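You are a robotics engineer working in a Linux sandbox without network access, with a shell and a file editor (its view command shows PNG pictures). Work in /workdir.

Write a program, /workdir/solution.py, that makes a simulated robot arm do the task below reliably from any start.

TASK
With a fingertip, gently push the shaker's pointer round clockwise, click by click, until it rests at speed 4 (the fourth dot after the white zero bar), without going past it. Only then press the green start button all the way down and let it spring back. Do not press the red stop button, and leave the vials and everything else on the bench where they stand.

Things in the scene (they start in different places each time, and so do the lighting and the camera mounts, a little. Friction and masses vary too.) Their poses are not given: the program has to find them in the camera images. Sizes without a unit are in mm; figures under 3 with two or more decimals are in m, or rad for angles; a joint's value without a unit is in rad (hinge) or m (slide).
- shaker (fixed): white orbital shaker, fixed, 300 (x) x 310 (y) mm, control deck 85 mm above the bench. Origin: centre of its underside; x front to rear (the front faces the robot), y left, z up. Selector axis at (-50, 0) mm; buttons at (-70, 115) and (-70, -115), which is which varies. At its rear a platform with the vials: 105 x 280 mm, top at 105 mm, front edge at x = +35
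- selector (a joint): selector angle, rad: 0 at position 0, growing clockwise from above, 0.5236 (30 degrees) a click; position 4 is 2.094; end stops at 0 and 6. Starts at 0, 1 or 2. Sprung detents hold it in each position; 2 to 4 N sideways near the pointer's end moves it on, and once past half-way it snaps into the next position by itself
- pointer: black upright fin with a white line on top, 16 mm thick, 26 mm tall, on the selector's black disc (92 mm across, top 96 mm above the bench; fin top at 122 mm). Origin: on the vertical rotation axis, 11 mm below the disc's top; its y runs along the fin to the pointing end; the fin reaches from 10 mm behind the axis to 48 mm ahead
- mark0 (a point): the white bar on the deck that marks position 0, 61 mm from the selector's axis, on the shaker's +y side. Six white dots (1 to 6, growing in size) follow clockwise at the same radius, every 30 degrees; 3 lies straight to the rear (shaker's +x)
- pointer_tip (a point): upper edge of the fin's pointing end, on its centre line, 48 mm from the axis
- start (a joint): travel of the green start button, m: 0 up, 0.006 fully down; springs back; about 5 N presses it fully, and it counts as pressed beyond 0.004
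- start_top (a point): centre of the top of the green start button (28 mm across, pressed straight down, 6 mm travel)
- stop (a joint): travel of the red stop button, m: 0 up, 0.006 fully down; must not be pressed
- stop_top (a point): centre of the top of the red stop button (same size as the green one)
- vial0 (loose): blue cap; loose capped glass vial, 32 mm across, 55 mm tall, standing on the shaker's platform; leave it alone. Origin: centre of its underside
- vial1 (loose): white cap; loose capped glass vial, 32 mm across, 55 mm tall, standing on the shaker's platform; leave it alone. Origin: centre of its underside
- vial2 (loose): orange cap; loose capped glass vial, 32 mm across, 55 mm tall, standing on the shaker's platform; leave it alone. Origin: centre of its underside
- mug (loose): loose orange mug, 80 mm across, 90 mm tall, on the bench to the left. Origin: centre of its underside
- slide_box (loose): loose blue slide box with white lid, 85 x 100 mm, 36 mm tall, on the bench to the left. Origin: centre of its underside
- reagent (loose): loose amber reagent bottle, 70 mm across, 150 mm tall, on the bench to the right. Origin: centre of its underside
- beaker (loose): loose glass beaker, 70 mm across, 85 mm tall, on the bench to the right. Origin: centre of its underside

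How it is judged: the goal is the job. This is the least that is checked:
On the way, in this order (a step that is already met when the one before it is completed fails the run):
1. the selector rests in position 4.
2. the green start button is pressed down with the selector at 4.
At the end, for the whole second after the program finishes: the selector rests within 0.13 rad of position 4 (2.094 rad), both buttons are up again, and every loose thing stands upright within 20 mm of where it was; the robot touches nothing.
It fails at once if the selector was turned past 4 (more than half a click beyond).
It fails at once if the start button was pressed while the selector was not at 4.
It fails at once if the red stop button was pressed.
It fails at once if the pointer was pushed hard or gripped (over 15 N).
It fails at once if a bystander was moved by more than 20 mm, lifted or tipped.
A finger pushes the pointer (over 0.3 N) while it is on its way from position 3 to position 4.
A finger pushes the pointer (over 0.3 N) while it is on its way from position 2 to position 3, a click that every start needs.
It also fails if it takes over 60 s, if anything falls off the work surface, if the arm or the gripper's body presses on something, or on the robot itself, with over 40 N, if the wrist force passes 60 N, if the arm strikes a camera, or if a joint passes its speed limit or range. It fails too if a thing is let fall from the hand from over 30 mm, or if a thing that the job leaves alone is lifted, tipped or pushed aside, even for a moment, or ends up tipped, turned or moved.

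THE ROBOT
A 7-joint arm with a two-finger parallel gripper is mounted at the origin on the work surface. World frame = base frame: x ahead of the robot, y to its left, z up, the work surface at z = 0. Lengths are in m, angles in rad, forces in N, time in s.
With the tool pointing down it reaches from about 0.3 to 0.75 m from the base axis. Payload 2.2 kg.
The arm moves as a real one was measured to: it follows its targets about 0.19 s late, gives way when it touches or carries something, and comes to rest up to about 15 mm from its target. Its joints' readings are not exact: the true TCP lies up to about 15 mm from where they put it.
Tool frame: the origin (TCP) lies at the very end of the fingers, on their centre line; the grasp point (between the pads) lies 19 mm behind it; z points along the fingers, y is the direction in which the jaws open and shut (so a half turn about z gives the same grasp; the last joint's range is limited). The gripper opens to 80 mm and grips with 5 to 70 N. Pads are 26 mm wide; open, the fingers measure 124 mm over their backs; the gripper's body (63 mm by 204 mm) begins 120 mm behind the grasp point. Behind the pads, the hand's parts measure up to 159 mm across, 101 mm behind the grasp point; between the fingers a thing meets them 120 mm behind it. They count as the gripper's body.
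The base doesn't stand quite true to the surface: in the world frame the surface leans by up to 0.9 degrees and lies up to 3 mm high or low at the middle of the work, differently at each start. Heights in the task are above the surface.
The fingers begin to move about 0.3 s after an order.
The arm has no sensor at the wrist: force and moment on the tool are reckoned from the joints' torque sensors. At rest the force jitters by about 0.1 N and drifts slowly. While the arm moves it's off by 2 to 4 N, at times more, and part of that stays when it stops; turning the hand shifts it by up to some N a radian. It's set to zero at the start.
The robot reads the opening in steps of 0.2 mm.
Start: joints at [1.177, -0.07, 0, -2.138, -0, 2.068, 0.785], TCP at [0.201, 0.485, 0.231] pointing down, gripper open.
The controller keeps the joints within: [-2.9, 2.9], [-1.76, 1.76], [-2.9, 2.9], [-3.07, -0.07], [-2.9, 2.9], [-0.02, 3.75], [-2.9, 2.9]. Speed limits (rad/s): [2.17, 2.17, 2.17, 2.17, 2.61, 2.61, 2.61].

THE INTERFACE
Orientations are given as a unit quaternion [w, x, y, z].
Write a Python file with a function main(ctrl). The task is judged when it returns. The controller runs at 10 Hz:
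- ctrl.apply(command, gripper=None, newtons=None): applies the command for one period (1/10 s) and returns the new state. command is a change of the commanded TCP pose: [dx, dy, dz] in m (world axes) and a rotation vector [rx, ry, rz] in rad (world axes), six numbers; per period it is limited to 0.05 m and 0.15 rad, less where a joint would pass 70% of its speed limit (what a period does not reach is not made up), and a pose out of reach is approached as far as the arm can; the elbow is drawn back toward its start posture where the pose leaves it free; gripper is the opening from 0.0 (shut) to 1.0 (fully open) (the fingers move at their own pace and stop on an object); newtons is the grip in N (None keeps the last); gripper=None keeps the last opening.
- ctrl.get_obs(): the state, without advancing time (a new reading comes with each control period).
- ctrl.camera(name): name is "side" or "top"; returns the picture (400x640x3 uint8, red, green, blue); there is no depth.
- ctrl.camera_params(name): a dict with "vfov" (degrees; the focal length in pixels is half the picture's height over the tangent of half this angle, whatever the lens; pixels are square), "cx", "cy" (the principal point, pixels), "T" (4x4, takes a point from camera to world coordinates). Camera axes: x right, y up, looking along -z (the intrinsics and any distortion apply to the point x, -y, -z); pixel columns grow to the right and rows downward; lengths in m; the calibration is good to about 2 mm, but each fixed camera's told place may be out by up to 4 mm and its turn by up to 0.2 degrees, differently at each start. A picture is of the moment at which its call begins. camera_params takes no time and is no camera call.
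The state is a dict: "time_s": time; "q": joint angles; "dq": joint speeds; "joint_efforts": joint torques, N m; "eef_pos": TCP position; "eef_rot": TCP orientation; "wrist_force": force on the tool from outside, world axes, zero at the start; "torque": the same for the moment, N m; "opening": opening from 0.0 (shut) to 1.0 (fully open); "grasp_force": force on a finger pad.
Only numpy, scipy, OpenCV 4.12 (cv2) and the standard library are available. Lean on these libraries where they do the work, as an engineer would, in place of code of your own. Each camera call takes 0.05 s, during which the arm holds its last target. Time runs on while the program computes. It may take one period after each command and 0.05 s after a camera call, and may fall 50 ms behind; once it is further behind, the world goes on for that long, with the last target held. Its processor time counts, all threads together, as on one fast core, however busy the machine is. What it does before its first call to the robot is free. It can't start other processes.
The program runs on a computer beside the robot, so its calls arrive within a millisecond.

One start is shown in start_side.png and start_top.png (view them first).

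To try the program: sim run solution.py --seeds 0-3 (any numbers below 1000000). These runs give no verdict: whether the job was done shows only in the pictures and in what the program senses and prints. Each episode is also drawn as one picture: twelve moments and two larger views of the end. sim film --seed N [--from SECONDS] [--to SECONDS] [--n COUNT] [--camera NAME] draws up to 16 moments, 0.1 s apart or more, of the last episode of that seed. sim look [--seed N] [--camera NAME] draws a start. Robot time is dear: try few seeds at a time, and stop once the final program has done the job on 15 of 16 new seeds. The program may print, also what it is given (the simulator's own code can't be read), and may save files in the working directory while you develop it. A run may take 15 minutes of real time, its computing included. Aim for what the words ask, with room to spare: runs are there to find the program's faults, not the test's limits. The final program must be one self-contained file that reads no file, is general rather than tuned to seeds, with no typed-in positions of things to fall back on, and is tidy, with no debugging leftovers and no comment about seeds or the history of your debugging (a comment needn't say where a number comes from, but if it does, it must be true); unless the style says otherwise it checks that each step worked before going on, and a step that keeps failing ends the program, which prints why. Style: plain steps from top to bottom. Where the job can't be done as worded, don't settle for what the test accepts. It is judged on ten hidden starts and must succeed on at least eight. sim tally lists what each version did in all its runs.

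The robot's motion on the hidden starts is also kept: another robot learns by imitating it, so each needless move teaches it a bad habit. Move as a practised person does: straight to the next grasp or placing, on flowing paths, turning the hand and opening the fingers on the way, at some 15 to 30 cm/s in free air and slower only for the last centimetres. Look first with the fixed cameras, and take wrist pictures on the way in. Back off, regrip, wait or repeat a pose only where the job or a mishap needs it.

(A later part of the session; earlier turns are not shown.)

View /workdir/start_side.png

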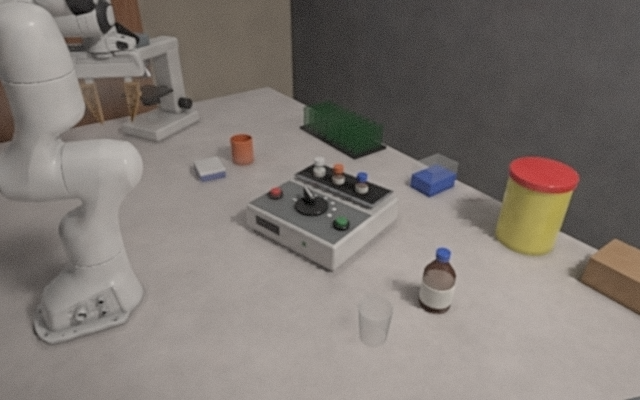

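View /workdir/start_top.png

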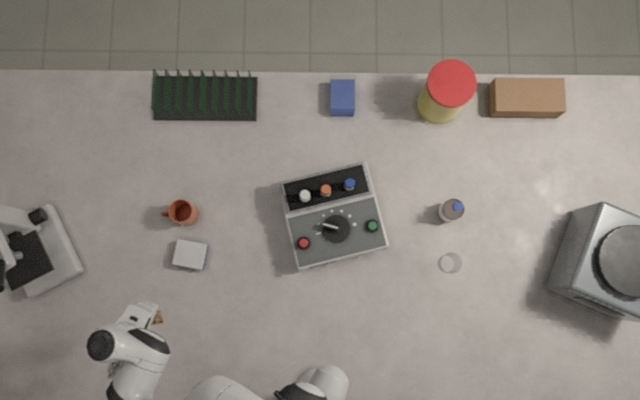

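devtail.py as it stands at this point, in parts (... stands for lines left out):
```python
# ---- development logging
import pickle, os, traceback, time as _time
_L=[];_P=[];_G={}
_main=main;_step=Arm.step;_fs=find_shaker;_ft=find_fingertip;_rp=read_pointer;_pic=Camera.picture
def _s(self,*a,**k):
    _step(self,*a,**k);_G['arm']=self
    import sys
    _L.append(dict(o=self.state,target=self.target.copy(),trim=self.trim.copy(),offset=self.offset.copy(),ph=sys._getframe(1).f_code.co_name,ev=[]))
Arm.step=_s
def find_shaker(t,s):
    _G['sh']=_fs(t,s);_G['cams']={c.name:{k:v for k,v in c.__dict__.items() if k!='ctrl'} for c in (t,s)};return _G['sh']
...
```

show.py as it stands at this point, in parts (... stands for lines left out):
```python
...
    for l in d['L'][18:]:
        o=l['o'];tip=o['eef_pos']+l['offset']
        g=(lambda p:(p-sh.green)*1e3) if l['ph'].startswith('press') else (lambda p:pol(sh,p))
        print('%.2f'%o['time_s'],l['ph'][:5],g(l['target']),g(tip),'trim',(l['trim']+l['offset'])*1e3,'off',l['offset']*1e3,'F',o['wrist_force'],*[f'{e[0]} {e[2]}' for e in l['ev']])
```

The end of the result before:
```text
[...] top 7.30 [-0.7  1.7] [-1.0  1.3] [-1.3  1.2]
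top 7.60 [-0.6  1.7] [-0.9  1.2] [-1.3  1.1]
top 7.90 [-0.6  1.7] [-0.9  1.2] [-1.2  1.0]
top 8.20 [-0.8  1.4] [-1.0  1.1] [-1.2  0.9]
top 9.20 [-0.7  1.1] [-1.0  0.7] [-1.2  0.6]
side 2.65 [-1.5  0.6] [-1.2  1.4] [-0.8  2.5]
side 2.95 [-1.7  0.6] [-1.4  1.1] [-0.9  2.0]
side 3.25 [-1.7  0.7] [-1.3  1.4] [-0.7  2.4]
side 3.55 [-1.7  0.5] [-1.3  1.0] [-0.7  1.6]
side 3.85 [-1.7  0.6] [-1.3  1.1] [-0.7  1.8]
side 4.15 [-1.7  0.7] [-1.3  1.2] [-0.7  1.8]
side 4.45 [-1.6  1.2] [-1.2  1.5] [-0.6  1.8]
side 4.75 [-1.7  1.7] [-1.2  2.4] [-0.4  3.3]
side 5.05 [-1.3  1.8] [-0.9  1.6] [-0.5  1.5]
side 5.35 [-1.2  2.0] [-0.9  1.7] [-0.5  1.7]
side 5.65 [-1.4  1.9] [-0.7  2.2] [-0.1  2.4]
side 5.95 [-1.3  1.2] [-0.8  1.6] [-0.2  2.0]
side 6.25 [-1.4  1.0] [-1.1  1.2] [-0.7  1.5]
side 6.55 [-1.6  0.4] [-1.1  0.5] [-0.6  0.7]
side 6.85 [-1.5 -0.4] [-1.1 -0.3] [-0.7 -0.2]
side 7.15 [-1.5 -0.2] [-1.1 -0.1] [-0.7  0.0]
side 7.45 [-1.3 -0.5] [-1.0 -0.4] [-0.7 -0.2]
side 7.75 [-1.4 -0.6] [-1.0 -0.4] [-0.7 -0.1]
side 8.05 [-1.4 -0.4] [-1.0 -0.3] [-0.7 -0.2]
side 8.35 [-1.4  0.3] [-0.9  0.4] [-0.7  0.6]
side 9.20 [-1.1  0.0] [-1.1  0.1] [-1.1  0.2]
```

```bash
cd /workdir; python3 - <<'E'
s=open('solution.py').read()
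s=s[:s.index('# ---------------------------------------------------------------- moving')]
a=s.index('# The push.');b=s.index('class Failure')
s=s[:a]+'''# The push.
PUSH_Z = 0.110         # height of the TCP, between the disc and the fin's top
HOVER_Z = 0.150        # height at which the fingers clear the fin
PUSH_RADIUS = 0.032    # where along the fin the finger bears
TOUCH_GAP = 0.018      # from the fin's centre line to the TCP, when they touch
ENTRY_GAP = np.radians(22)
PUSH_LEAD = 0.008      # by how much the arm gives way to the detents and to its own friction

# Forces, N, counted from the reading in free air.
PUSH_LIMIT, LANDING_LIMIT, PRESS_FORCE = 11.0, 6.0, 9.0

PERIOD = 0.1
LAG = 0.28             # from giving a target to the fingertip's passing it
ATTEMPTS = 3


'''+s[b:]
s=s.replace("LEAN = np.radians(19)","LEAN = np.radians(20)")
a=s.index('    flank = 0.0065');b=s.index('def chroma')
s=s[:a]+'''    ridge = 0
    for camera, picture in views:
        pixels = camera.project(line)
        flank = (pixels[-1] - pixels[0])[:, ::-1] * [1, -1]
        flank *= 2.2 / np.linalg.norm(flank, axis=1, keepdims=True)
        middle, before, after = (sample(picture[..., 2], pixels + k * flank).mean(axis=0) for k in (0, -1, 1))
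        ridge = ridge + np.maximum(middle - np.maximum(before, after), 0) / len(views)
    if ridge.max() < 15:
        return None
    crest = (np.abs(angles - angles[ridge.argmax()]) < CLICK / 2) * np.maximum(ridge - ridge.max() / 2, 0)
    return np.average(angles, weights=crest)


'''+s[b:]
s+='''# ---------------------------------------------------------------- moving

class Arm:
    """Leads the true fingertip along a path, in spite of the arm's sag and inexact readings."""

    def __init__(self, ctrl):
        self.ctrl = ctrl
        self.state = ctrl.get_obs()
        self.offset = np.zeros(3)      # the seen fingertip less the read one
        self.trim = np.zeros(3)        # added to the target to take up the following error
        self.sent, self.sent_turn = self.state["eef_pos"].copy(), self.hand
        self.sightings = {}
        self.start_from(self.sent)

    @property
    def time(self):
        return self.ctrl.get_obs()["time_s"]

    @property
    def tip(self):
        return self.state["eef_pos"] + self.offset

    @property
    def hand(self):
        return Rotation.from_quat(self.state["eef_rot"], scalar_first=True)

    @property
    def force(self):
        return self.state["wrist_force"]

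    def start_from(self, place):
        """Let the next path begin here, at rest."""
        self.target, self.velocity = place, np.zeros(3)
        self.trail = [(self.time, *place)]

    def send(self, place, turn=HAND):
        """Command the fingertip to a place for one period, with the fingers shut."""
        command = place - self.offset + self.trim
        change = np.r_[command - self.sent, (turn * self.sent_turn.inv()).as_rotvec()]
        self.state = self.ctrl.apply(change, gripper=0.0, newtons=20)
        self.sent, self.sent_turn = command, turn

    def step(self, target, turn=HAND, trimmed=(1, 1, 1)):
        """One period toward the target, taking up the error on the trimmed axes while it moves slowly."""
        times, *columns = np.transpose(self.trail[-8:])
        due = np.array([np.interp(self.state["time_s"] - LAG, times, column) for column in columns])
        gain = 0.2 / (1 + (np.linalg.norm(target - due) / 0.03) ** 2)
        self.trim = np.clip(self.trim + gain * (due - self.tip) * trimmed, -0.02, 0.02)
        self.target = target
        self.trail.append((self.time, *target))
        self.send(target, turn)

    def clock(self, duration):
        """Yields, for each coming period, the time since the start at which it ends."""
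        start, elapsed = self.time, 0.0
        while elapsed < duration - 0.02:
            elapsed = min(self.time + PERIOD - start, duration)
            yield elapsed

    def path(self, *knots):
        """Yields targets on a smooth curve through knots of (seconds taken, place, velocity)."""
        spans, places, velocities = zip((0.0, self.target, self.velocity), *knots)
        curve = CubicHermiteSpline(np.cumsum(spans), places, velocities)
        for t in self.clock(sum(spans)):
            self.velocity = curve(t, 1)
            yield curve(t)

    def sight(self, camera):
        """Look for the fingertip; True if both cameras have seen it and agree on its offset."""
        read = self.state["eef_pos"]
        miss = find_fingertip(camera, camera.picture(), read, self.hand)
        if miss is not None:
            self.sightings.setdefault(camera, []).append(miss)
        if len(self.sightings) < 2:
            return False
        rows = np.vstack([c.jacobian(read) for c in self.sightings])
        pixels = np.hstack([np.median(seen[-4:], axis=0) for seen in self.sightings.values()])
        offset = np.linalg.lstsq(rows, pixels, rcond=None)[0]
        if np.linalg.norm(rows @ offset - pixels) > 2:
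            return False
        self.offset = offset
        return min(map(len, self.sightings.values())) >= 2


# ---------------------------------------------------------------- the steps

def entry_point(shaker, angle, z):
    """The spot a little behind the pointer, at the given height."""
    return shaker.push_point(angle - ENTRY_GAP) + (z - PUSH_Z) * UP


def hold_and_sight(arm, cameras):
    """Stay in place until both cameras have found the fingertip afresh."""
    arm.sightings = {}
    arm.start_from(arm.target)
    for camera in cameras * 8:
        arm.step(arm.target)
        if arm.sight(camera):
            return
    raise Failure("the cameras do not find the fingertip")


def approach(arm, shaker, cameras, angle):
    """Shut the fingers, lean the hand and come in above the dial, sighting the tip on the way."""
    hover = entry_point(shaker, angle, HOVER_Z)
    way = (hover - arm.target) * [1, 1, 0]
    distance = np.linalg.norm(way)
    way /= distance
    near = hover - 0.06 * way + 0.028 * UP
    travel = (distance - 0.06) / 0.21
    start, turning = arm.time, Slerp([0, 1], Rotation.concatenate([arm.hand, HAND]))
    turns, found = itertools.cycle(cameras), False
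    for target in arm.path((travel, near, 0.12 * way - 0.015 * UP), (1.0, hover, -0.035 * UP)):
        share = min((arm.time + PERIOD - start) / (travel - 0.2), 1.0)
        arm.step(target, turning(share * share * (3 - 2 * share)), trimmed=np.full(3, found))
        if share == 1:
            found = arm.sight(next(turns))
    if not found:
        hold_and_sight(arm, cameras)


def come_down(arm, shaker, angle):
    """Lower the fingertip behind the pointer; False if it lands on something."""
    free = arm.force
    onward = 0.015 * shaker.clockwise(angle - CLICK)
    for target in arm.path((1.0, entry_point(shaker, angle, PUSH_Z), onward)):
        arm.step(target)
        if (arm.force - free)[2] > LANDING_LIMIT:
            return False
    return True


def sweep(arm, shaker, top, angle):
    """Push the pointer round until it is seen to be past the last click's half-way point."""
    free, kept = arm.force, arm.trim.copy()
    led, outward, before = angle - ENTRY_GAP, 0.0, 0.0
    for t in arm.clock(8.0):
        rate = np.radians(np.interp(led, [GOAL - CLICK, GOAL - CLICK / 3], [50, 22]))
        led, before = led + rate * (t - before), t

        # Radius and height are held by feedback; along the arc the arm is left free to give way.
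        reached = shaker.pushed_angle(arm.tip)
        error = shaker.push_point(reached) - arm.tip
        outward += 0.25 * error @ shaker.along(reached)
        arm.trim[2] += 0.2 * error[2] * (t > LAG)
        arm.trim[:2] = kept[:2] * np.exp(-t)
        arm.send(shaker.push_point(led) + outward * shaker.along(reached)
                 + PUSH_LEAD * min(t / 0.6, 1.0) * shaker.clockwise(reached))

        reached = shaker.pushed_angle(arm.tip)
        seen = read_pointer(shaker, [(top, top.picture())]) if reached > GOAL - 1.2 * CLICK else None
        if seen is not None and seen > GOAL - 0.45 * CLICK:
            break
        if reached > GOAL or led > GOAL + CLICK or np.linalg.norm(arm.force - free) > PUSH_LIMIT:
            break


def lift_off(arm, shaker, cameras):
    """Ease off the pointer and rise clear of it; returns the angle at which it is left."""
    arm.start_from(arm.tip)
    back = -0.004 * shaker.clockwise(shaker.pushed_angle(arm.tip))
    clear = (arm.tip + back) * [1, 1, 0] + (HOVER_Z - 0.005) * UP
    for target in arm.path((0.6, clear, 0.06 * UP)):
        arm.step(target, trimmed=(0, 0, 0))
    return read_pointer(shaker, [(camera, camera.picture()) for camera in cameras])


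def nearest_click(angle):
    """The detent in which the pointer was seen; only those up to the goal will do."""
    if angle is None:
        raise Failure("the pointer's white line cannot be seen")
    click = CLICK * round(angle / CLICK)
    if click > GOAL + CLICK / 2:
        raise Failure("the selector is past position 4")
    return click


def set_speed(arm, shaker, cameras, angle):
    """Bring the selector to position 4; if it stops short, go behind the pointer again."""
    for _ in range(ATTEMPTS):
        if come_down(arm, shaker, angle):
            sweep(arm, shaker, cameras[0], angle)
        seen = lift_off(arm, shaker, cameras)
        angle = nearest_click(seen)
        if abs(seen - GOAL) < 0.13:
            return
        for target in arm.path((1.2, entry_point(shaker, angle, HOVER_Z), np.zeros(3))):
            arm.step(target)
        hold_and_sight(arm, cameras)
    raise Failure(f"the pointer stays at {np.degrees(seen):.0f} degrees, short of position 4")


def press_start(arm, shaker, cameras):
    """Press the green button with the wedge's lower corner until it stops, and let it up."""
    touch = shaker.green - HAND.apply([0.7 * WEDGE_HALF_WIDTH, 0, 0]) + 0.002 * UP
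    above = touch + 0.015 * UP
    way = (above - arm.target) * [1, 1, 0]
    knots = [(0.7, arm.target + 0.55 * way + 0.008 * UP, 1.3 * way), (0.9, above, -0.03 * UP)]
    for _ in range(ATTEMPTS):
        for target in arm.path(*knots):
            arm.step(target)
        free, load = arm.force, 0.0
        while load < PRESS_FORCE and arm.target[2] > touch[2] - 0.04:
            arm.step(arm.target - 0.03 * PERIOD * UP, trimmed=(1, 1, 0))
            load = (arm.force - free)[2]
        bottom = arm.tip - (touch - BUTTON_TRAVEL * UP)
        pressed = load >= PRESS_FORCE and abs(bottom[2]) < 0.007 and np.hypot(*bottom[:2]) < 0.01

        arm.start_from(arm.target)
        for target in arm.path((0.9, touch + 0.045 * UP, np.zeros(3)), (0.2, touch + 0.045 * UP, np.zeros(3))):
            arm.step(target, trimmed=(0, 0, 0))
        if arm.tip[2] < touch[2] + 0.01:
            raise Failure("the finger did not come off the green button")
        if pressed:
            return
        hold_and_sight(arm, cameras)
        knots = [(0.8, above, -0.03 * UP)]
    raise Failure("the green button was not felt to reach its stop")


def main(ctrl):
    try:
        cameras = Camera(ctrl, "top", tip_window=8), Camera(ctrl, "side", tip_window=14)
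        shaker = find_shaker(*cameras)
        angle = nearest_click(read_pointer(shaker, [(camera, camera.scene) for camera in cameras]))
        arm = Arm(ctrl)
        approach(arm, shaker, cameras, angle)
        set_speed(arm, shaker, cameras, angle)
        press_start(arm, shaker, cameras)
        print("Done: the selector is at 4 and the green button was pressed.")
    except Failure as reason:
        print(f"Stopped: {reason}.")
'''
open('solution.py','w').write(s)
d=open('devtail.py').read()
d=d.replace("_step=Arm.step","_step=Arm.send").replace("Arm.step=_s","Arm.send=_s").replace("target=self.target.copy()","target=a[0].copy()").replace("ph=sys._getframe(1).f_code.co_name","ph=(lambda n:sys._getframe(3).f_code.co_name if n=='step' else n)(sys._getframe(1).f_code.co_name)")
open('devtail.py','w').write(d)
E
cat > caltail.py <<'E'
_m2=_main
def _main(ctrl):
    _m2(ctrl);arm=_G['arm'];sh=_G['sh']
    p=sh.axis-0.028*sh.rear-HAND.apply([.013,0,0])*[1,1,0]
    for t in arm.path((1.5,p+.135*UP,-.02*UP),(1,p+.112*UP,-.015*UP)): arm.step(t)
    f=arm.force;zs=[]
    while (arm.force-f)[2]<6 and arm.target[2]>.075:
        arm.step(arm.target-.0015*UP,trimmed=(1,1,0));zs.append(min((arm.tip+arm.hand.apply([k*.013,j*.0025,0]))[2] for k in(-1,1) for j in(-1,1)))
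    print('disc touch: lowest corner',np.round(np.array(zs[-6:])*1e3,1))
    for t in arm.path((.5,p+.13*UP,0*UP)): arm.step(t)
E
sed -i "s/(l\['trim'\]+l\['offset'\])/l['trim']/" show.py
python3 t1.py | grep '^[0-5]'; rm data/r_*; cat solution.py devtail.py caltail.py > dev.py; sim run dev.py --seeds 1-3;  for f in data/r_*.pkl; do echo $f; python3 show.py $f | head -n 88|cut -c1-170 > $f.txt; done; cat $(ls data/r_*.txt | head -2)
```

```text
0 [539.05 -33.12   0.  ] -14.2235546835005 0.229704472593749 [-1.96 -0.66] [np.float64(60.768874523438605), np.float64(60.22610919016883)] 0.06921744346618652
1 [567.36 -35.96   0.  ] -16.695813188233398 0.2298342248437024 [-0.9   0.38] [np.float64(30.393106881500078), np.float64(30.890970701434814)] 0.060448646545410156
2 [516.28 -65.17   0.  ] 2.79954516423076 0.22958112815358797 [-0.92  0.86] [np.float64(59.08649262783868), np.float64(61.17095525004715)] 0.05147242546081543
3 [549.65  94.89   0.  ] 15.332477529003281 0.22963055998158569 [3.69 1.5 ] [np.float64(31.553169386224305), np.float64(30.0846202567911)] 0.0615847110748291
4 [584.67  13.1    0.  ] -14.75895152015411 0.22998609382490115 [-0.18 -1.4 ] [np.float64(0.738724784550604), np.float64(-0.5404216678960192)] 0.05489706993103027
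5 [573.75  73.03   0.  ] -7.615365765242585 0.2298807011810426 [-0.14 -1.04] [np.float64(31.242730389942768), np.float64(30.66657827538866)] 0.06305885314941406
seed 1: ran (17.3 s)
  peaks (forces smoothed over 0.04 s; joint_speed as a share of its limit): {'wrist_N': 10.05, 'joint_speed': 0.25}
  printed:
    Done: the selector is at 4 and the green button was pressed.
    disc touch: lowest corner [95.1 94.9 94.7 94.6 94.4 94.3]
    data/r_137_23.pkl (['top', 'side'], 'ptr', 31) yaw 15 green [ 0.562 -0.021  0.103] offset [-12.6  10.4  -2.7]
seed 2: ran (17.05 s)
  peaks (forces smoothed over 0.04 s; joint_speed as a share of its limit): {'wrist_N': 10.59, 'joint_speed': 0.23}
  printed:
    Done: the selector is at 4 and the green button was pressed.
    disc touch: lowest corner [98.1 97.9 97.8 97.6 97.5 97.4]
    data/r_134_-9.pkl (['top', 'side'], 'ptr', 61) yaw -14 green [ 0.491 -0.139  0.103] offset [-2.5  1.2  1.5]
seed 3: ran (16.9 s)
  peaks (forces smoothed over 0.04 s; joint_speed as a share of its limit): {'wrist_N': 10.39, 'joint_speed': 0.22}
  printed:
    Done: the selector is at 4 and the green button was pressed.
    disc touch: lowest corner [95.7 95.2 95.2 95.  94.9 94.7]
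    data/r_129_-17.pkl (['top', 'side'], 'ptr', 60) yaw 3 green [ 0.502 -0.18   0.103] offset [-7.1 -3.7  2. ]
seed 1 drawn, picture: /workdir/pics/film_11_1.png
seed 2 drawn, picture: /workdir/pics/film_11_2.png
seed 3 drawn, picture: /workdir/pics/film_11_3.png
3 run
data/r_129_-17.pkl
data/r_134_-9.pkl
data/r_137_23.pkl
2.00 appro [   5.9  230.3  192.8] [   5.7  281.0  196.0] trim [ 0.0  0.0  0.0] off [ 0.0  0.0  0.0] F [-0.0 -0.4 -2.2]
2.10 appro [   6.6  204.7  190.2] [   5.6  253.2  195.5] trim [ 0.0  0.0  0.0] off [ 0.0  0.0  0.0] F [-1.5 -0.2 -3.3]
2.20 appro [   7.5  180.5  187.8] [   5.7  226.8  194.5] trim [ 0.0  0.0  0.0] off [ 0.0  0.0  0.0] F [-2.3  0.9 -2.5]
2.30 appro [   8.5  158.0  185.5] [   6.1  202.0  192.5] trim [ 0.0  0.0  0.0] off [ 0.0  0.0  0.0] F [-2.0  0.2 -1.0]
2.40 appro [   9.7  137.6  183.3] [   6.4  178.8  189.3] trim [ 0.0  0.0  0.0] off [ 0.0  0.0  0.0] F [-1.0 -1.3 -2.0]
2.50 appro [  11.2  119.4  181.3] [   6.6  157.6  185.4] trim [ 0.0  0.0  0.0] off [ 0.0  0.0  0.0] F [-0.7  0.0 -2.7] top [ 0.8  2.5]
2.65 appro [  13.7   96.9  178.6] [   7.0  130.6  180.7] trim [ 0.0  0.0  0.0] off [ 0.0  0.0  0.0] F [-2.0 -0.1 -2.1] side [-1.2  0.4]
2.80 appro [  16.6   80.0  176.2] [   4.3  109.9  180.1] trim [ 0.0  0.0  0.0] off [-7.0 -3.4  2.0] F [-1.5 -1.3 -1.6] top [ 0.6  2.4]
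2.95 appro [  20.2   66.0  173.0] [   7.7   91.4  177.9] trim [ 0.0  0.0  0.0] off [-6.9 -3.1  1.9] F [-1.1 -0.4 -1.9] side [-1.2  0.6]
3.10 appro [  24.5   54.9  169.1] [  11.7   75.5  174.0] trim [ 1.4 -0.3 -0.1] off [-6.9 -3.1  1.7] F [-0.6 -0.4 -1.9] top [ 0.9  2.2]
3.25 appro [  29.2   46.5  164.7] [  15.5   62.0  169.9] trim [ 2.7 -0.7 -0.2] off [-7.0 -3.2  1.8] F [-0.8 -1.3 -1.8] side [-1.2  0.5]
3.40 appro [  33.6   40.9  160.0] [  20.0   50.7  165.8] trim [ 3.9 -1.1 -0.1] off [-7.0 -3.2  1.7] F [-2.0 -1.0 -1.9] top [ 1.3  2.2]
3.55 appro [  36.9   37.7  154.9] [  25.5   42.0  161.5] trim [ 5.1 -1.4 -0.2] off [-7.0 -3.2  1.7] F [-1.5 -0.4 -1.1] side [-1.5  0.7]
3.70 appro [  38.0   36.7  150.0] [  30.9   36.2  156.6] trim [ 6.0 -1.3 -0.3] off [-7.0 -3.2  1.7] F [-2.5 -1.0 -2.1] top [ 1.4  2.3]
3.85 come_ [  37.8   36.8  146.0] [  34.8   33.5  151.8] trim [ 6.6 -0.9 -0.4] off [-7.1 -3.7  2.0] F [-2.4 -0.0 -1.5]
3.95 come_ [  37.3   36.9  141.4] [  36.3   33.8  148.5] trim [ 7.0 -0.3 -0.6] off [-7.1 -3.7  2.0] F [-1.5  0.3 -1.2]
4.05 come_ [  36.6   37.1  136.2] [  37.5   34.8  144.9] trim [ 7.2  0.2 -0.6] off [-7.1 -3.7  2.0] F [-1.7 -0.1 -1.1]
4.15 come_ [  35.9   37.3  130.9] [  38.7   35.9  140.8] trim [ 7.2  0.5 -0.6] off [-7.1 -3.7  2.0] F [-1.8 -0.7 -0.6]
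4.25 come_ [  35.3   37.4  125.6] [  39.7   36.8  136.2] trim [ 7.1  0.7 -0.7] off [-7.1 -3.7  2.0] F [-1.3 -0.2 -0.1]
4.35 come_ [  34.9   37.6  120.7] [  40.7   37.3  131.3] trim [ 6.8  0.8 -0.8] off [-7.1 -3.7  2.0] F [-2.2 -0.8 -0.4]
4.45 come_ [  34.9   37.6  116.4] [  41.6   37.7  126.3] trim [ 6.2  0.8 -1.1] off [-7.1 -3.7  2.0] F [-2.5 -0.8  0.4]
4.55 come_ [  35.3   37.5  113.0] [  42.1   38.0  121.4] trim [ 5.5  0.9 -1.4] off [-7.1 -3.7  2.0] F [-2.1 -1.2  0.4]
4.65 come_ [  36.3   37.2  110.8] [  41.8   38.1  116.8] trim [ 4.6  0.9 -1.6] off [-7.1 -3.7  2.0] F [-2.0  0.1  0.1]
4.75 come_ [  38.0   36.7  110.0] [  41.2   38.1  113.0] trim [ 3.8  0.9 -1.8] off [-7.1 -3.7  2.0] F [-1.8 -0.1 -0.3]
4.85 sweep [  44.7   35.8  110.0] [  41.0   37.9  110.4] trim [ 3.4  0.8 -1.8] off [-7.1 -3.7  2.0] F [-2.2  0.8  0.2]
4.95 sweep [  51.7   35.3  110.0] [  41.7   37.4  109.1] trim [ 3.1  0.7 -1.8] off [-7.1 -3.7  2.0] F [-2.5  0.6 -0.1]
5.05 sweep [  58.9   35.0  110.0] [  43.1   36.4  108.4] trim [ 2.8  0.7 -1.7] off [-7.1 -3.7  2.0] F [-2.1  0.8 -0.8]
5.15 sweep [  66.2   35.1  110.0] [  45.9   34.9  108.2] trim [ 2.5  0.6 -1.3] off [-7.1 -3.7  2.0] F [-1.9  0.8 -1.4]
5.25 sweep [  73.4   35.7  110.0] [  51.2   33.6  108.7] trim [ 2.3  0.5 -1.0] off [-7.1 -3.7  2.0] F [-2.1  1.6 -2.4]
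5.35 sweep [  80.6   36.3  110.0] [  58.4   33.0  109.2] trim [ 2.1  0.5 -0.7] off [-7.1 -3.7  2.0] F [-2.2  1.4 -2.3]
5.45 sweep [  85.6   36.8  110.0] [  62.0   32.9  108.7] trim [ 1.9  0.4 -0.6] off [-7.1 -3.7  2.0] F [-4.5  2.5 -0.9]
5.55 sweep [  90.6   37.8  110.0] [  64.9   33.3  108.3] trim [ 1.7  0.4 -0.3] off [-7.1 -3.7  2.0] F [-4.0  2.5 -1.4]
5.65 sweep [  95.5   38.8  110.0] [  69.4   33.3  108.2] trim [ 1.5  0.4  0.0] off [-7.1 -3.7  2.0] F [-2.8  2.5 -2.3]
5.75 sweep [ 100.4   39.6  110.0] [  76.1   33.3  108.3] trim [ 1.4  0.3  0.4] off [-7.1 -3.7  2.0] F [-1.3  1.7 -1.8]
5.85 sweep [ 105.6   40.1  110.0] [  85.2   33.6  109.0] trim [ 1.3  0.3  0.7] off [-7.1 -3.7  2.0] F [-0.2  0.5 -2.1] ['top'] 88
6.00 sweep [ 112.7   40.5  110.0] [  94.5   34.6  109.5] trim [ 1.1  0.3  0.9] off [-7.1 -3.7  2.0] F [-1.8  3.0 -2.6] ['top'] 95
6.15 sweep [ 118.6   40.4  110.0] [  97.7   35.1  109.4] trim [ 0.9  0.2  1.0] off [-7.1 -3.7  2.0] F [-1.9  4.3 -2.2] ['top'] 96
6.30 sweep [ 122.8   40.9  110.0] [ 104.2   34.3  109.5] trim [ 0.8  0.2  1.2] off [-7.1 -3.7  2.0] F [-0.2  2.9 -1.6] ['top'] 104
6.45 sweep [ 126.7   41.0  110.0] [ 114.3   33.9  110.1] trim [ 0.7  0.2  1.2] off [-7.1 -3.7  2.0] F [-0.2  1.3 -1.2] ['top'] 116
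6.60 lift_ [ 113.9   34.1  111.8] [ 122.6   34.7  110.7] trim [ 0.7  0.2  1.2] off [-7.1 -3.7  2.0] F [-0.1  3.8 -0.3]
6.70 lift_ [ 112.8   34.4  116.5] [ 119.0   35.0  110.5] trim [ 0.7  0.2  1.2] off [-7.1 -3.7  2.0] F [-0.3  0.4 -0.0]
6.80 lift_ [ 111.5   34.9  123.0] [ 114.0   35.6  110.4] trim [ 0.7  0.2  1.2] off [-7.1 -3.7  2.0] F [-0.8 -0.4 -0.7]
6.90 lift_ [ 110.2   35.5  130.6] [ 110.5   36.8  111.6] trim [ 0.7  0.2  1.2] off [-7.1 -3.7  2.0] F [-1.3 -0.4 -1.7]
7.00 lift_ [ 109.2   35.9  138.2] [ 108.9   38.3  115.7] trim [ 0.7  0.2  1.2] off [-7.1 -3.7  2.0] F [-1.7 -0.8 -1.9]
7.10 lift_ [ 108.8   36.1  145.0] [ 108.2   39.4  122.7] trim [ 0.7  0.2  1.2] off [-7.1 -3.7  2.0] F [-1.3 -1.9 -2.5] ['top', 'side'] 121
7.30 press [  49.0  121.0   46.9] [  54.1  124.8   34.4] trim [ 0.2 -0.1  2.6] off [-7.1 -3.7  2.0] F [-0.6 -1.2 -2.9]
7.40 press [  46.9  115.6   49.7] [  53.5  124.1   38.5] trim [-0.6 -0.5  4.1] off [-7.1 -3.7  2.0] F [-0.8 -0.6 -3.3]
7.50 press [  43.7  107.0   51.0] [  52.5  121.3   42.3] trim [-1.3 -0.8  5.1] off [-7.1 -3.7  2.0] F [-0.6 -0.3 -3.6]
7.60 press [ 39.5  95.8  51.3] [  51.7  115.5   46.4] trim [-1.7 -1.0  5.6] off [-7.1 -3.7  2.0] F [ 0.0 -0.2 -2.5]
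7.70 press [ 34.4  82.4  50.9] [  50.2  106.9   49.5] trim [-2.2 -1.1  6.0] off [-7.1 -3.7  2.0] F [ 0.8  0.9 -1.3]
7.80 press [ 28.6  67.2  50.3] [ 45.5  95.2  50.9] trim [-2.7 -1.3  6.1] off [-7.1 -3.7  2.0] F [ 0.6  0.8 -2.3]
7.90 press [ 22.4  50.6  50.0] [ 38.3  80.4  51.4] trim [-3.1 -1.4  6.1] off [-7.1 -3.7  2.0] F [ 0.4  0.1 -2.1]
8.00 press [ 16.5  35.1  49.3] [ 30.9  63.7  51.5] trim [-3.4 -1.5  6.0] off [-7.1 -3.7  2.0] F [-0.6  1.1 -2.4]
8.10 press [ 11.7  22.5  47.3] [ 24.0  46.6  51.2] trim [-3.7 -1.5  6.0] off [-7.1 -3.7  2.0] F [-0.4 -0.0 -1.8]
8.20 press [  8.0  12.5  44.3] [ 17.5  30.8  50.4] trim [-3.9 -1.4  5.9] off [-7.1 -3.7  2.0] F [-0.4 -1.2 -2.8]
8.30 press [  5.1   4.8  40.5] [ 11.7  18.0  48.5] trim [-4.1 -1.2  5.7] off [-7.1 -3.7  2.0] F [ 0.0 -0.5 -1.7]
8.40 press [ 2.9 -0.8 36.3] [  7.1   8.8  45.6] trim [-4.2 -0.9  5.5] off [-7.1 -3.7  2.0] F [ 0.3 -1.6 -1.6]
8.50 press [ 1.5 -4.6 31.9] [  3.6   2.5  41.7] trim [-4.1 -0.6  5.2] off [-7.1 -3.7  2.0] F [-0.6 -0.2 -2.3]
8.60 press [ 0.6 -7.0 27.5] [ 0.6 -1.7 37.7] trim [-4.0 -0.4  4.9] off [-7.1 -3.7  2.0] F [ 0.4  0.6 -2.7]
8.70 press [ 0.1 -8.2 23.5] [-1.8 -4.5 34.1] trim [-3.6 -0.4  4.5] off [-7.1 -3.7  2.0] F [ 0.1  0.7 -1.8]
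8.80 press [ 0.0 -8.6 20.1] [-3.6 -6.3 31.0] trim [-3.1 -0.5  4.0] off [-7.1 -3.7  2.0] F [-0.4  1.0 -1.6]
8.90 press [ 0.0 -8.6 17.1] [-4.6 -7.3 28.0] trim [-2.3 -0.7  4.0] off [-7.1 -3.7  2.0] F [-0.6  0.9 -1.6]
9.00 press [ 0.0 -8.6 14.1] [-4.8 -7.5 24.9] trim [-1.5 -0.8  4.0] off [-7.1 -3.7  2.0] F [-0.0  0.6 -1.4]
9.10 press [ 0.0 -8.6 11.1] [-4.3 -7.4 21.9] trim [-0.6 -1.0  4.0] off [-7.1 -3.7  2.0] F [-0.5  0.7 -1.1]
9.20 press [ 0.0 -8.6  8.1] [-3.7 -7.2 18.7] trim [ 0.2 -1.3  4.0] off [-7.1 -3.7  2.0] F [-1.4  0.3 -1.0]
9.30 press [ 0.0 -8.6  5.1] [-3.1 -7.3 15.5] trim [ 0.9 -1.5  4.0] off [-7.1 -3.7  2.0] F [-1.7  0.4 -0.6]
9.40 press [ 0.0 -8.6  2.1] [-2.7 -7.4 12.4] trim [ 1.5 -1.8  4.0] off [-7.1 -3.7  2.0] F [-1.7 -0.0 -1.3]
9.50 press [ 0.0 -8.6 -0.9] [-2.3 -7.7  9.3] trim [ 2.0 -2.0  4.0] off [-7.1 -3.7  2.0] F [-1.3 -0.2 -0.5]
9.60 press [ 0.0 -8.6 -3.9] [-2.0 -7.9  6.7] trim [ 2.4 -2.1  4.0] off [-7.1 -3.7  2.0] F [-2.0  0.7  1.4]
9.70 press [ 0.0 -8.6 -6.9] [-1.9 -7.9  5.1] trim [ 2.8 -2.2  4.0] off [-7.1 -3.7  2.0] F [-2.4  0.7  2.4]
9.80 press [ 0.0 -8.6 -9.9] [-1.8 -7.9  3.9] trim [ 3.1 -2.3  4.0] off [-7.1 -3.7  2.0] F [-2.5  0.9  3.2]
9.90 press [  0.0  -8.6 -12.9] [-1.7 -8.0  2.4] trim [ 3.5 -2.5  4.0] off [-7.1 -3.7  2.0] F [-2.9  1.1  4.0]
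10.00 press [  0.0  -8.6 -15.9] [-1.6 -8.0  0.8] trim [ 3.8 -2.6  4.0] off [-7.1 -3.7  2.0] F [-3.9  2.2  8.4]
10.10 press [  0.0  -8.6 -13.6] [-1.4 -7.9  0.7] trim [ 3.8 -2.6  4.0] off [-7.1 -3.7  2.0] F [-4.9  2.5  8.9]
10.20 press [ 0.0 -8.6 -7.6] [-1.4 -7.9  0.7] trim [ 3.8 -2.6  4.0] off [-7.1 -3.7  2.0] F [-5.1  2.2  9.3]
10.30 press [ 0.0 -8.6  1.2] [-1.3 -7.9  1.0] trim [ 3.8 -2.6  4.0] off [-7.1 -3.7  2.0] F [-4.9  1.7  7.4]
10.40 press [ 0.0 -8.6 11.6] [-0.7 -8.2  2.1] trim [ 3.8 -2.6  4.0] off [-7.1 -3.7  2.0] F [-4.0  1.4  2.5]
10.50 press [ 0.0 -8.6 22.6] [ 1.4 -8.9  5.5] trim [ 3.8 -2.6  4.0] off [-7.1 -3.7  2.0] F [-4.0  0.6  0.6]
10.60 press [ 0.0 -8.6 33.0] [  4.0 -10.0  11.7] trim [ 3.8 -2.6  4.0] off [-7.1 -3.7  2.0] F [-1.9  0.6 -3.3]
10.70 press [ 0.0 -8.6 41.8] [  6.2 -11.0  19.8] trim [ 3.8 -2.6  4.0] off [-7.1 -3.7  2.0] F [-0.7 -0.7 -4.2]
10.80 press [ 0.0 -8.6 47.8] [  7.5 -12.0  29.3] trim [ 3.8 -2.6  4.0] off [-7.1 -3.7  2.0] F [-0.5 -0.7 -3.1]
10.90 press [ 0.0 -8.6 50.1] [  8.2 -12.7  38.5] trim [ 3.8 -2.6  4.0] off [-7.1 -3.7  2.0] F [-0.7 -0.4 -2.0]
11.00 press [ 0.0 -8.6 50.1] [  8.2 -13.0  45.2] trim [ 3.8 -2.6  4.0] off [-7.1 -3.7  2.0] F [-0.4 -0.4 -2.3]
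11.10 press [ 0.0 -8.6 50.1] [  7.9 -13.0  48.6] trim [ 3.8 -2.6  4.0] off [-7.1 -3.7  2.0] F [-0.2 -0.5 -2.8]
11.20 _main [-140.9  122.7  153.0] [-144.7  127.8  152.3] trim [ 2.2 -1.7  4.3] off [-7.1 -3.7  2.0] F [ 0.1 -0.6 -2.9]
11.30 _main [-140.5  118.8  152.7] [-144.6  127.4  152.1] trim [ 0.7 -0.8  4.5] off [-7.1 -3.7  2.0] F [-0.1 -1.3 -3.4]
11.40 _main [-139.7  112.9  152.2] [-144.5  125.5  151.9] trim [-0.6 -0.1  4.6] off [-7.1 -3.7  2.0] F [-0.5 -1.7 -2.8]
11.50 _main [-138.6  105.3  151.5] [-144.4  121.4  151.7] trim [-1.7  0.6  4.8] off [-7.1 -3.7  2.0] F [-1.0 -1.7 -3.2]
2.00 appro [-12.5 214.7 192.2] [-14.0 265.0 197.9] trim [ 0.0  0.0  0.0] off [ 0.0  0.0  0.0] F [ 0.1  1.8  0.2]
2.10 appro [-11.3 189.5 189.7] [-14.1 237.9 195.4] trim [ 0.0  0.0  0.0] off [ 0.0  0.0  0.0] F [-1.0  0.1 -0.6]
2.20 appro [-10.0 165.9 187.2] [-13.9 212.3 191.9] trim [ 0.0  0.0  0.0] off [ 0.0  0.0  0.0] F [-1.5  0.1  0.7]
2.30 appro [ -8.3 144.1 184.9] [-13.5 188.1 188.6] trim [ 0.0  0.0  0.0] off [ 0.0  0.0  0.0] F [-1.6  1.0  0.8]
2.40 appro [ -6.3 124.5 182.7] [-12.6 165.5 185.9] trim [ 0.0  0.0  0.0] off [ 0.0  0.0  0.0] F [ 0.4  0.4  1.0]
2.50 appro [ -3.8 107.3 180.8] [-11.5 144.6 183.5] trim [ 0.0  0.0  0.0] off [ 0.0  0.0  0.0] F [-0.3  0.4 -2.0] top [-0.6  0.8]
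2.65 appro [   0.4   86.6  178.2] [ -9.4 118.1 180.3] trim [ 0.0  0.0  0.0] off [ 0.0  0.0  0.0] F [ 0.4 -0.1 -0.3] side [-1.0 -0.6]
2.80 appro [   5.4   71.1  175.6] [ -7.6 100.6 179.7] trim [ 0.0  0.0  0.0] off [-2.4  1.6  1.9] F [ 0.6  0.6  0.8] top [-0.5  0.6]
2.95 appro [  11.5   58.7  172.3] [ -3.8  82.0 176.7] trim [ 0.0  0.0  0.0] off [-2.3  1.5  1.9] F [-0.3  0.8 -1.3] side [-1.0 -0.4]
3.10 appro [  18.7   49.4  168.3] [   0.8   66.1  172.6] trim [ 1.2 -0.5 -0.0] off [-2.3  1.6  1.6] F [ 0.1 -0.5 -0.4] top [-0.7  0.7]
3.25 appro [  26.2   42.9  163.9] [   6.8   54.1  168.8] trim [ 2.5 -0.9  0.0] off [-2.3  1.8  1.5] F [ 0.4 -0.3  0.5] side [-1.0 -0.1]
3.40 appro [  32.7   39.0  159.1] [  14.4   44.6  164.7] trim [ 3.9 -1.2  0.1] off [-2.2  1.8  1.1] F [ 1.7  0.3  0.7] top [-0.2  0.7]
3.55 appro [  37.0   37.1  154.0] [  23.2   37.6  160.7] trim [ 5.1 -1.3  0.1] off [-2.3  1.6  1.2] F [ 0.7 -0.8  1.4] side [-1.0 -0.4]
3.70 appro [  38.0   36.7  150.0] [  31.6   34.0  156.0] trim [ 6.1 -1.2  0.0] off [-2.3  1.6  1.2] F [ 0.7 -0.8  1.9] top [-0.1  1.0]
3.85 come_ [  37.8   36.8  146.0] [  36.3   33.0  151.5] trim [ 6.8 -0.6 -0.2] off [-2.5  1.2  1.5] F [-0.0 -0.3  2.9]
3.95 come_ [  37.3   36.9  141.4] [  37.6   33.8  148.5] trim [ 7.3 -0.1 -0.3] off [-2.5  1.2  1.5] F [ 0.0 -0.6  3.0]
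4.05 come_ [  36.6   37.1  136.2] [  38.0   35.2  144.9] trim [ 7.5  0.4 -0.4] off [-2.5  1.2  1.5] F [ 1.1 -1.5  2.4]
4.15 come_ [  35.9   37.3  130.9] [  38.3   36.5  140.7] trim [ 7.6  0.6 -0.4] off [-2.5  1.2  1.5] F [ 0.7 -1.6  2.6]
4.25 come_ [  35.3   37.4  125.6] [  38.7   37.5  135.9] trim [ 7.5  0.8 -0.4] off [-2.5  1.2  1.5] F [ 0.6 -0.5  3.2]
4.35 come_ [  34.9   37.6  120.7] [  39.3   38.4  130.9] trim [ 7.2  0.8 -0.6] off [-2.5  1.2  1.5] F [ 1.8 -0.4  2.7]
4.45 come_ [  34.9   37.6  116.4] [  39.9   39.0  125.9] trim [ 6.8  0.8 -0.7] off [-2.5  1.2  1.5] F [ 2.5  0.8  3.2]
4.55 come_ [  35.3   37.5  113.0] [  40.4   39.4  121.1] trim [ 6.2  0.7 -0.9] off [-2.5  1.2  1.5] F [ 1.7  0.7  3.7]
4.65 come_ [  36.3   37.2  110.8] [  40.8   39.7  116.7] trim [ 5.5  0.7 -1.2] off [-2.5  1.2  1.5] F [ 1.8  0.3  3.1]
4.75 come_ [  38.0   36.7  110.0] [  40.9   39.6  113.1] trim [ 4.6  0.6 -1.4] off [-2.5  1.2  1.5] F [ 2.1  0.5  2.5]
4.85 sweep [  44.4   35.6  110.0] [  41.0   39.2  110.6] trim [ 4.2  0.5 -1.4] off [-2.5  1.2  1.5] F [ 2.3  0.5  2.2]
4.95 sweep [  51.3   34.7  110.0] [  42.2   38.4  109.4] trim [ 3.8  0.5 -1.4] off [-2.5  1.2  1.5] F [ 2.2  0.7  2.1]
5.05 sweep [  58.6   34.2  110.0] [  44.7   36.8  108.8] trim [ 3.4  0.4 -1.2] off [-2.5  1.2  1.5] F [ 1.7  1.3  1.3]
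5.15 sweep [  65.9   34.1  110.0] [  48.2   34.7  108.5] trim [ 3.1  0.4 -1.0] off [-2.5  1.2  1.5] F [ 1.6  1.0  0.9]
5.25 sweep [  73.3   34.5  110.0] [  52.7   32.6  108.4] trim [ 2.8  0.4 -0.7] off [-2.5  1.2  1.5] F [ 0.7  0.9  0.9]
5.35 sweep [  80.6   35.4  110.0] [  57.8   31.3  108.4] trim [ 2.5  0.3 -0.4] off [-2.5  1.2  1.5] F [-2.3  4.3  1.5]
5.45 sweep [  85.6   36.6  110.0] [  58.9   31.8  108.2] trim [ 2.3  0.3 -0.1] off [-2.5  1.2  1.5] F [-2.8  4.1  1.6]
5.55 sweep [  90.4   38.2  110.0] [  60.9   32.2  108.1] trim [ 2.1  0.3  0.3] off [-2.5  1.2  1.5] F [-3.2  3.9  1.5]
5.65 sweep [  95.1   39.6  110.0] [  65.2   32.3  108.1] trim [ 1.9  0.2  0.7] off [-2.5  1.2  1.5] F [-2.7  4.0  1.0]
5.75 sweep [  99.9   40.7  110.0] [  72.2   32.4  108.4] trim [ 1.7  0.2  1.1] off [-2.5  1.2  1.5] F [-1.7  2.5  0.8]
5.85 sweep [ 105.1   41.3  110.0] [  82.0   32.9  109.0] trim [ 1.5  0.2  1.4] off [-2.5  1.2  1.5] F [-0.8  1.1  1.4]
5.95 sweep [ 110.3   41.4  110.0] [  92.6   33.8  109.9] trim [ 1.4  0.2  1.6] off [-2.5  1.2  1.5] F [-1.5  5.4  0.7] ['top'] 93
6.10 sweep [ 116.9   41.4  110.0] [  97.1   35.0  110.1] trim [ 1.2  0.1  1.6] off [-2.5  1.2  1.5] F [-1.1  4.6  0.7] ['top'] 96
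6.25 sweep [ 121.6   41.8  110.0] [ 101.5   35.1  110.1] trim [ 1.0  0.1  1.6] off [-2.5  1.2  1.5] F [ 0.3  3.7  0.6] ['top'] 101
6.40 sweep [ 125.5   42.0  110.0] [ 110.0   35.6  110.3] trim [ 0.9  0.1  1.5] off [-2.5  1.2  1.5] F [ 0.8  1.7  0.2] ['top'] 109
6.55 lift_ [ 109.6   35.7  112.1] [ 120.9   36.8  110.7] trim [ 0.9  0.1  1.5] off [-2.5  1.2  1.5] F [-0.4 -0.3 -0.1]
6.65 lift_ [ 108.6   36.1  116.7] [ 120.6   36.8  110.6] trim [ 0.9  0.1  1.5] off [-2.5  1.2  1.5] F [-0.4 -0.6  0.0]
6.75 lift_ [ 107.3   36.6  123.2] [ 112.5   36.0  110.3] trim [ 0.9  0.1  1.5] off [-2.5  1.2  1.5] F [ 0.8 -1.1 -0.8]
6.85 lift_ [ 106.1   37.1  130.7] [ 105.6   37.1  111.5] trim [ 0.9  0.1  1.5] off [-2.5  1.2  1.5] F [ 0.8 -1.3 -1.0]
6.95 lift_ [ 105.1   37.5  138.3] [ 102.5   39.1  115.7] trim [ 0.9  0.1  1.5] off [-2.5  1.2  1.5] F [ 0.1 -0.1 -1.4]
7.05 lift_ [ 104.7   37.7  145.0] [ 101.6   40.5  122.7] trim [ 0.9  0.1  1.5] off [-2.5  1.2  1.5] F [-0.1 -0.6 -1.0] ['top', 'side'] 121
7.25 press [  84.1  104.7   46.9] [  89.4  109.5   34.2] trim [ 0.4 -0.3  2.9] off [-2.5  1.2  1.5] F [-1.6  0.1 -0.3]
7.35 press [ 80.5  99.9  49.7] [  88.7  109.1   38.3] trim [-0.4 -0.9  4.4] off [-2.5  1.2  1.5] F [-1.3  1.2 -1.2]
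7.45 press [ 75.0  92.4  51.0] [  87.6  106.7   42.2] trim [-1.0 -1.5  5.4] off [-2.5  1.2  1.5] F [-0.6  1.9 -1.4]
7.55 press [ 67.7  82.7  51.3] [  86.4  101.3   46.5] trim [-1.5 -1.8  6.0] off [-2.5  1.2  1.5] F [-0.9  1.3 -0.5]
7.65 press [ 59.0  70.9  50.9] [ 82.6  92.7  49.3] trim [-2.1 -2.1  6.3] off [-2.5  1.2  1.5] F [ 0.1  1.2 -0.8]
7.75 press [ 49.1  57.6  50.3] [ 74.7  81.2  50.7] trim [-2.7 -2.2  6.4] off [-2.5  1.2  1.5] F [ 1.7  1.0 -1.1]
7.85 press [ 38.4  43.2  50.0] [ 63.9  67.8  51.3] trim [-3.2 -2.3  6.5] off [-2.5  1.2  1.5] F [ 0.6  1.4 -0.7]
7.95 press [ 28.3  29.6  49.3] [ 52.9  53.1  51.4] trim [-3.6 -2.3  6.4] off [-2.5  1.2  1.5] F [ 0.6 -0.2  0.2]
8.05 press [ 20.1  18.6  47.3] [ 41.8  38.1  51.3] trim [-4.0 -2.2  6.4] off [-2.5  1.2  1.5] F [ 1.9  1.5  0.4]
8.15 press [ 13.6   9.8  44.3] [ 31.1  24.3  50.5] trim [-4.4 -2.0  6.2] off [-2.5  1.2  1.5] F [ 0.4  0.0  0.7]
8.25 press [  8.7   3.2  40.5] [ 21.6  13.3  48.9] trim [-4.8 -1.7  6.1] off [-2.5  1.2  1.5] F [ 0.0  0.8  0.2]
8.35 press [ 5.1 -1.7 36.3] [ 13.6   5.5  46.0] trim [-5.1 -1.3  5.8] off [-2.5  1.2  1.5] F [ 0.6  0.2  0.0]
8.45 press [ 2.6 -5.1 31.9] [  7.4   0.2  42.2] trim [-5.3 -0.9  5.5] off [-2.5  1.2  1.5] F [ 2.4  0.1  0.1]
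8.55 press [ 1.0 -7.2 27.5] [ 2.8 -3.4 37.6] trim [-5.2 -0.6  5.1] off [-2.5  1.2  1.5] F [ 1.1 -0.6 -0.1]
8.65 press [ 0.2 -8.3 23.5] [-0.4 -5.9 32.8] trim [-4.9 -0.4  4.7] off [-2.5  1.2  1.5] F [ 1.2 -1.2  0.6]
8.75 press [-0.0 -8.6 20.1] [-2.9 -7.5 28.9] trim [-4.4 -0.3  4.4] off [-2.5  1.2  1.5] F [ 1.2 -1.1 -0.4]
8.85 press [-0.0 -8.6 17.1] [-4.5 -7.9 26.0] trim [-3.7 -0.3  4.4] off [-2.5  1.2  1.5] F [ 1.5 -1.2  0.7]
8.95 press [-0.0 -8.6 14.1] [-5.2 -7.7 23.9] trim [-2.9 -0.4  4.4] off [-2.5  1.2  1.5] F [ 1.9 -0.9 -0.0]
9.05 press [-0.0 -8.6 11.1] [-5.2 -7.3 22.0] trim [-1.9 -0.5  4.4] off [-2.5  1.2  1.5] F [ 1.4 -1.1  0.6]
9.15 press [-0.0 -8.6  8.1] [-4.6 -7.1 19.6] trim [-1.0 -0.8  4.4] off [-2.5  1.2  1.5] F [ 0.9 -1.3  0.5]
9.25 press [-0.0 -8.6  5.1] [-4.0 -7.1 16.8] trim [-0.1 -1.0  4.4] off [-2.5  1.2  1.5] F [ 0.8 -1.3  0.1]
9.35 press [-0.0 -8.6  2.1] [-3.5 -7.3 13.5] trim [ 0.6 -1.3  4.4] off [-2.5  1.2  1.5] F [ 0.7 -0.9  1.0]
9.45 press [-0.0 -8.6 -0.9] [-3.0 -7.6 10.2] trim [ 1.3 -1.5  4.4] off [-2.5  1.2  1.5] F [-0.1 -1.3  1.4]
9.55 press [-0.0 -8.6 -3.9] [-2.8 -7.8  7.5] trim [ 1.8 -1.7  4.4] off [-2.5  1.2  1.5] F [-1.4 -0.9  3.6]
9.65 press [-0.0 -8.6 -6.9] [-2.6 -7.7  5.9] trim [ 2.4 -1.9  4.4] off [-2.5  1.2  1.5] F [-1.6 -0.5  5.0]
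9.75 press [-0.0 -8.6 -9.9] [-2.4 -7.8  4.7] trim [ 2.8 -2.0  4.4] off [-2.5  1.2  1.5] F [-2.0 -0.0  5.8]
9.85 press [ -0.0  -8.6 -12.9] [-2.2 -7.9  3.2] trim [ 3.3 -2.1  4.4] off [-2.5  1.2  1.5] F [-2.6  0.5  6.2]
9.95 press [ -0.0  -8.6 -15.9] [-2.1 -7.9  1.9] trim [ 3.7 -2.3  4.4] off [-2.5  1.2  1.5] F [-4.1  1.3 10.2]
10.05 press [ -0.0  -8.6 -13.6] [-1.9 -7.9  2.0] trim [ 3.7 -2.3  4.4] off [-2.5  1.2  1.5] F [-5.0  1.1 10.2]
10.15 press [-0.0 -8.6 -7.6] [-1.9 -7.9  2.0] trim [ 3.7 -2.3  4.4] off [-2.5  1.2  1.5] F [-5.0  1.0 10.0]
10.25 press [-0.0 -8.6  1.2] [-1.8 -7.9  2.1] trim [ 3.7 -2.3  4.4] off [-2.5  1.2  1.5] F [-5.0  0.6  8.9]
10.35 press [ 0.0 -8.6 11.6] [-1.0 -8.2  3.3] trim [ 3.7 -2.3  4.4] off [-2.5  1.2  1.5] F [-2.9  0.0  3.7]
10.45 press [ 0.0 -8.6 22.6] [ 1.3 -8.9  6.6] trim [ 3.7 -2.3  4.4] off [-2.5  1.2  1.5] F [-2.0 -0.6  0.9]
10.55 press [-0.0 -8.6 33.0] [ 4.0 -9.9 12.5] trim [ 3.7 -2.3  4.4] off [-2.5  1.2  1.5] F [-0.9 -1.3 -1.8]
10.65 press [ 0.0 -8.6 41.8] [  6.1 -11.0  20.4] trim [ 3.7 -2.3  4.4] off [-2.5  1.2  1.5] F [ 0.6 -0.4 -2.0]
10.75 press [ 0.0 -8.6 47.8] [  7.5 -12.0  29.7] trim [ 3.7 -2.3  4.4] off [-2.5  1.2  1.5] F [ 1.2 -0.7 -2.0]
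10.85 press [ 0.0 -8.6 50.1] [  8.2 -12.4  38.8] trim [ 3.7 -2.3  4.4] off [-2.5  1.2  1.5] F [ 0.1 -1.6 -1.5]
10.95 press [ 0.0 -8.6 50.1] [  8.3 -12.4  45.5] trim [ 3.7 -2.3  4.4] off [-2.5  1.2  1.5] F [ 1.0 -1.7 -2.1]
11.05 press [ 0.0 -8.6 50.1] [  8.0 -12.4  48.9] trim [ 3.7 -2.3  4.4] off [-2.5  1.2  1.5] F [ 0.8 -1.9 -1.6]
11.15 _main [-142.2  122.7  153.0] [-146.3  125.1  152.6] trim [ 2.1 -1.5  4.7] off [-2.5  1.2  1.5] F [ 1.1 -1.7 -1.7]
11.25 _main [-141.8  118.9  152.7] [-146.1  124.7  152.5] trim [ 0.6 -0.7  4.8] off [-2.5  1.2  1.5] F [ 0.8 -2.1 -1.3]
11.35 _main [-141.1  112.8  152.2] [-145.7  122.8  152.3] trim [-0.7 -0.1  4.9] off [-2.5  1.2  1.5] F [ 0.9 -3.0 -0.6]
11.45 _main [-140.1  105.1  151.5] [-145.1  118.5  152.0] trim [-1.7  0.4  5.0] off [-2.5  1.2  1.5] F [-0.4 -3.3  0.1]
```

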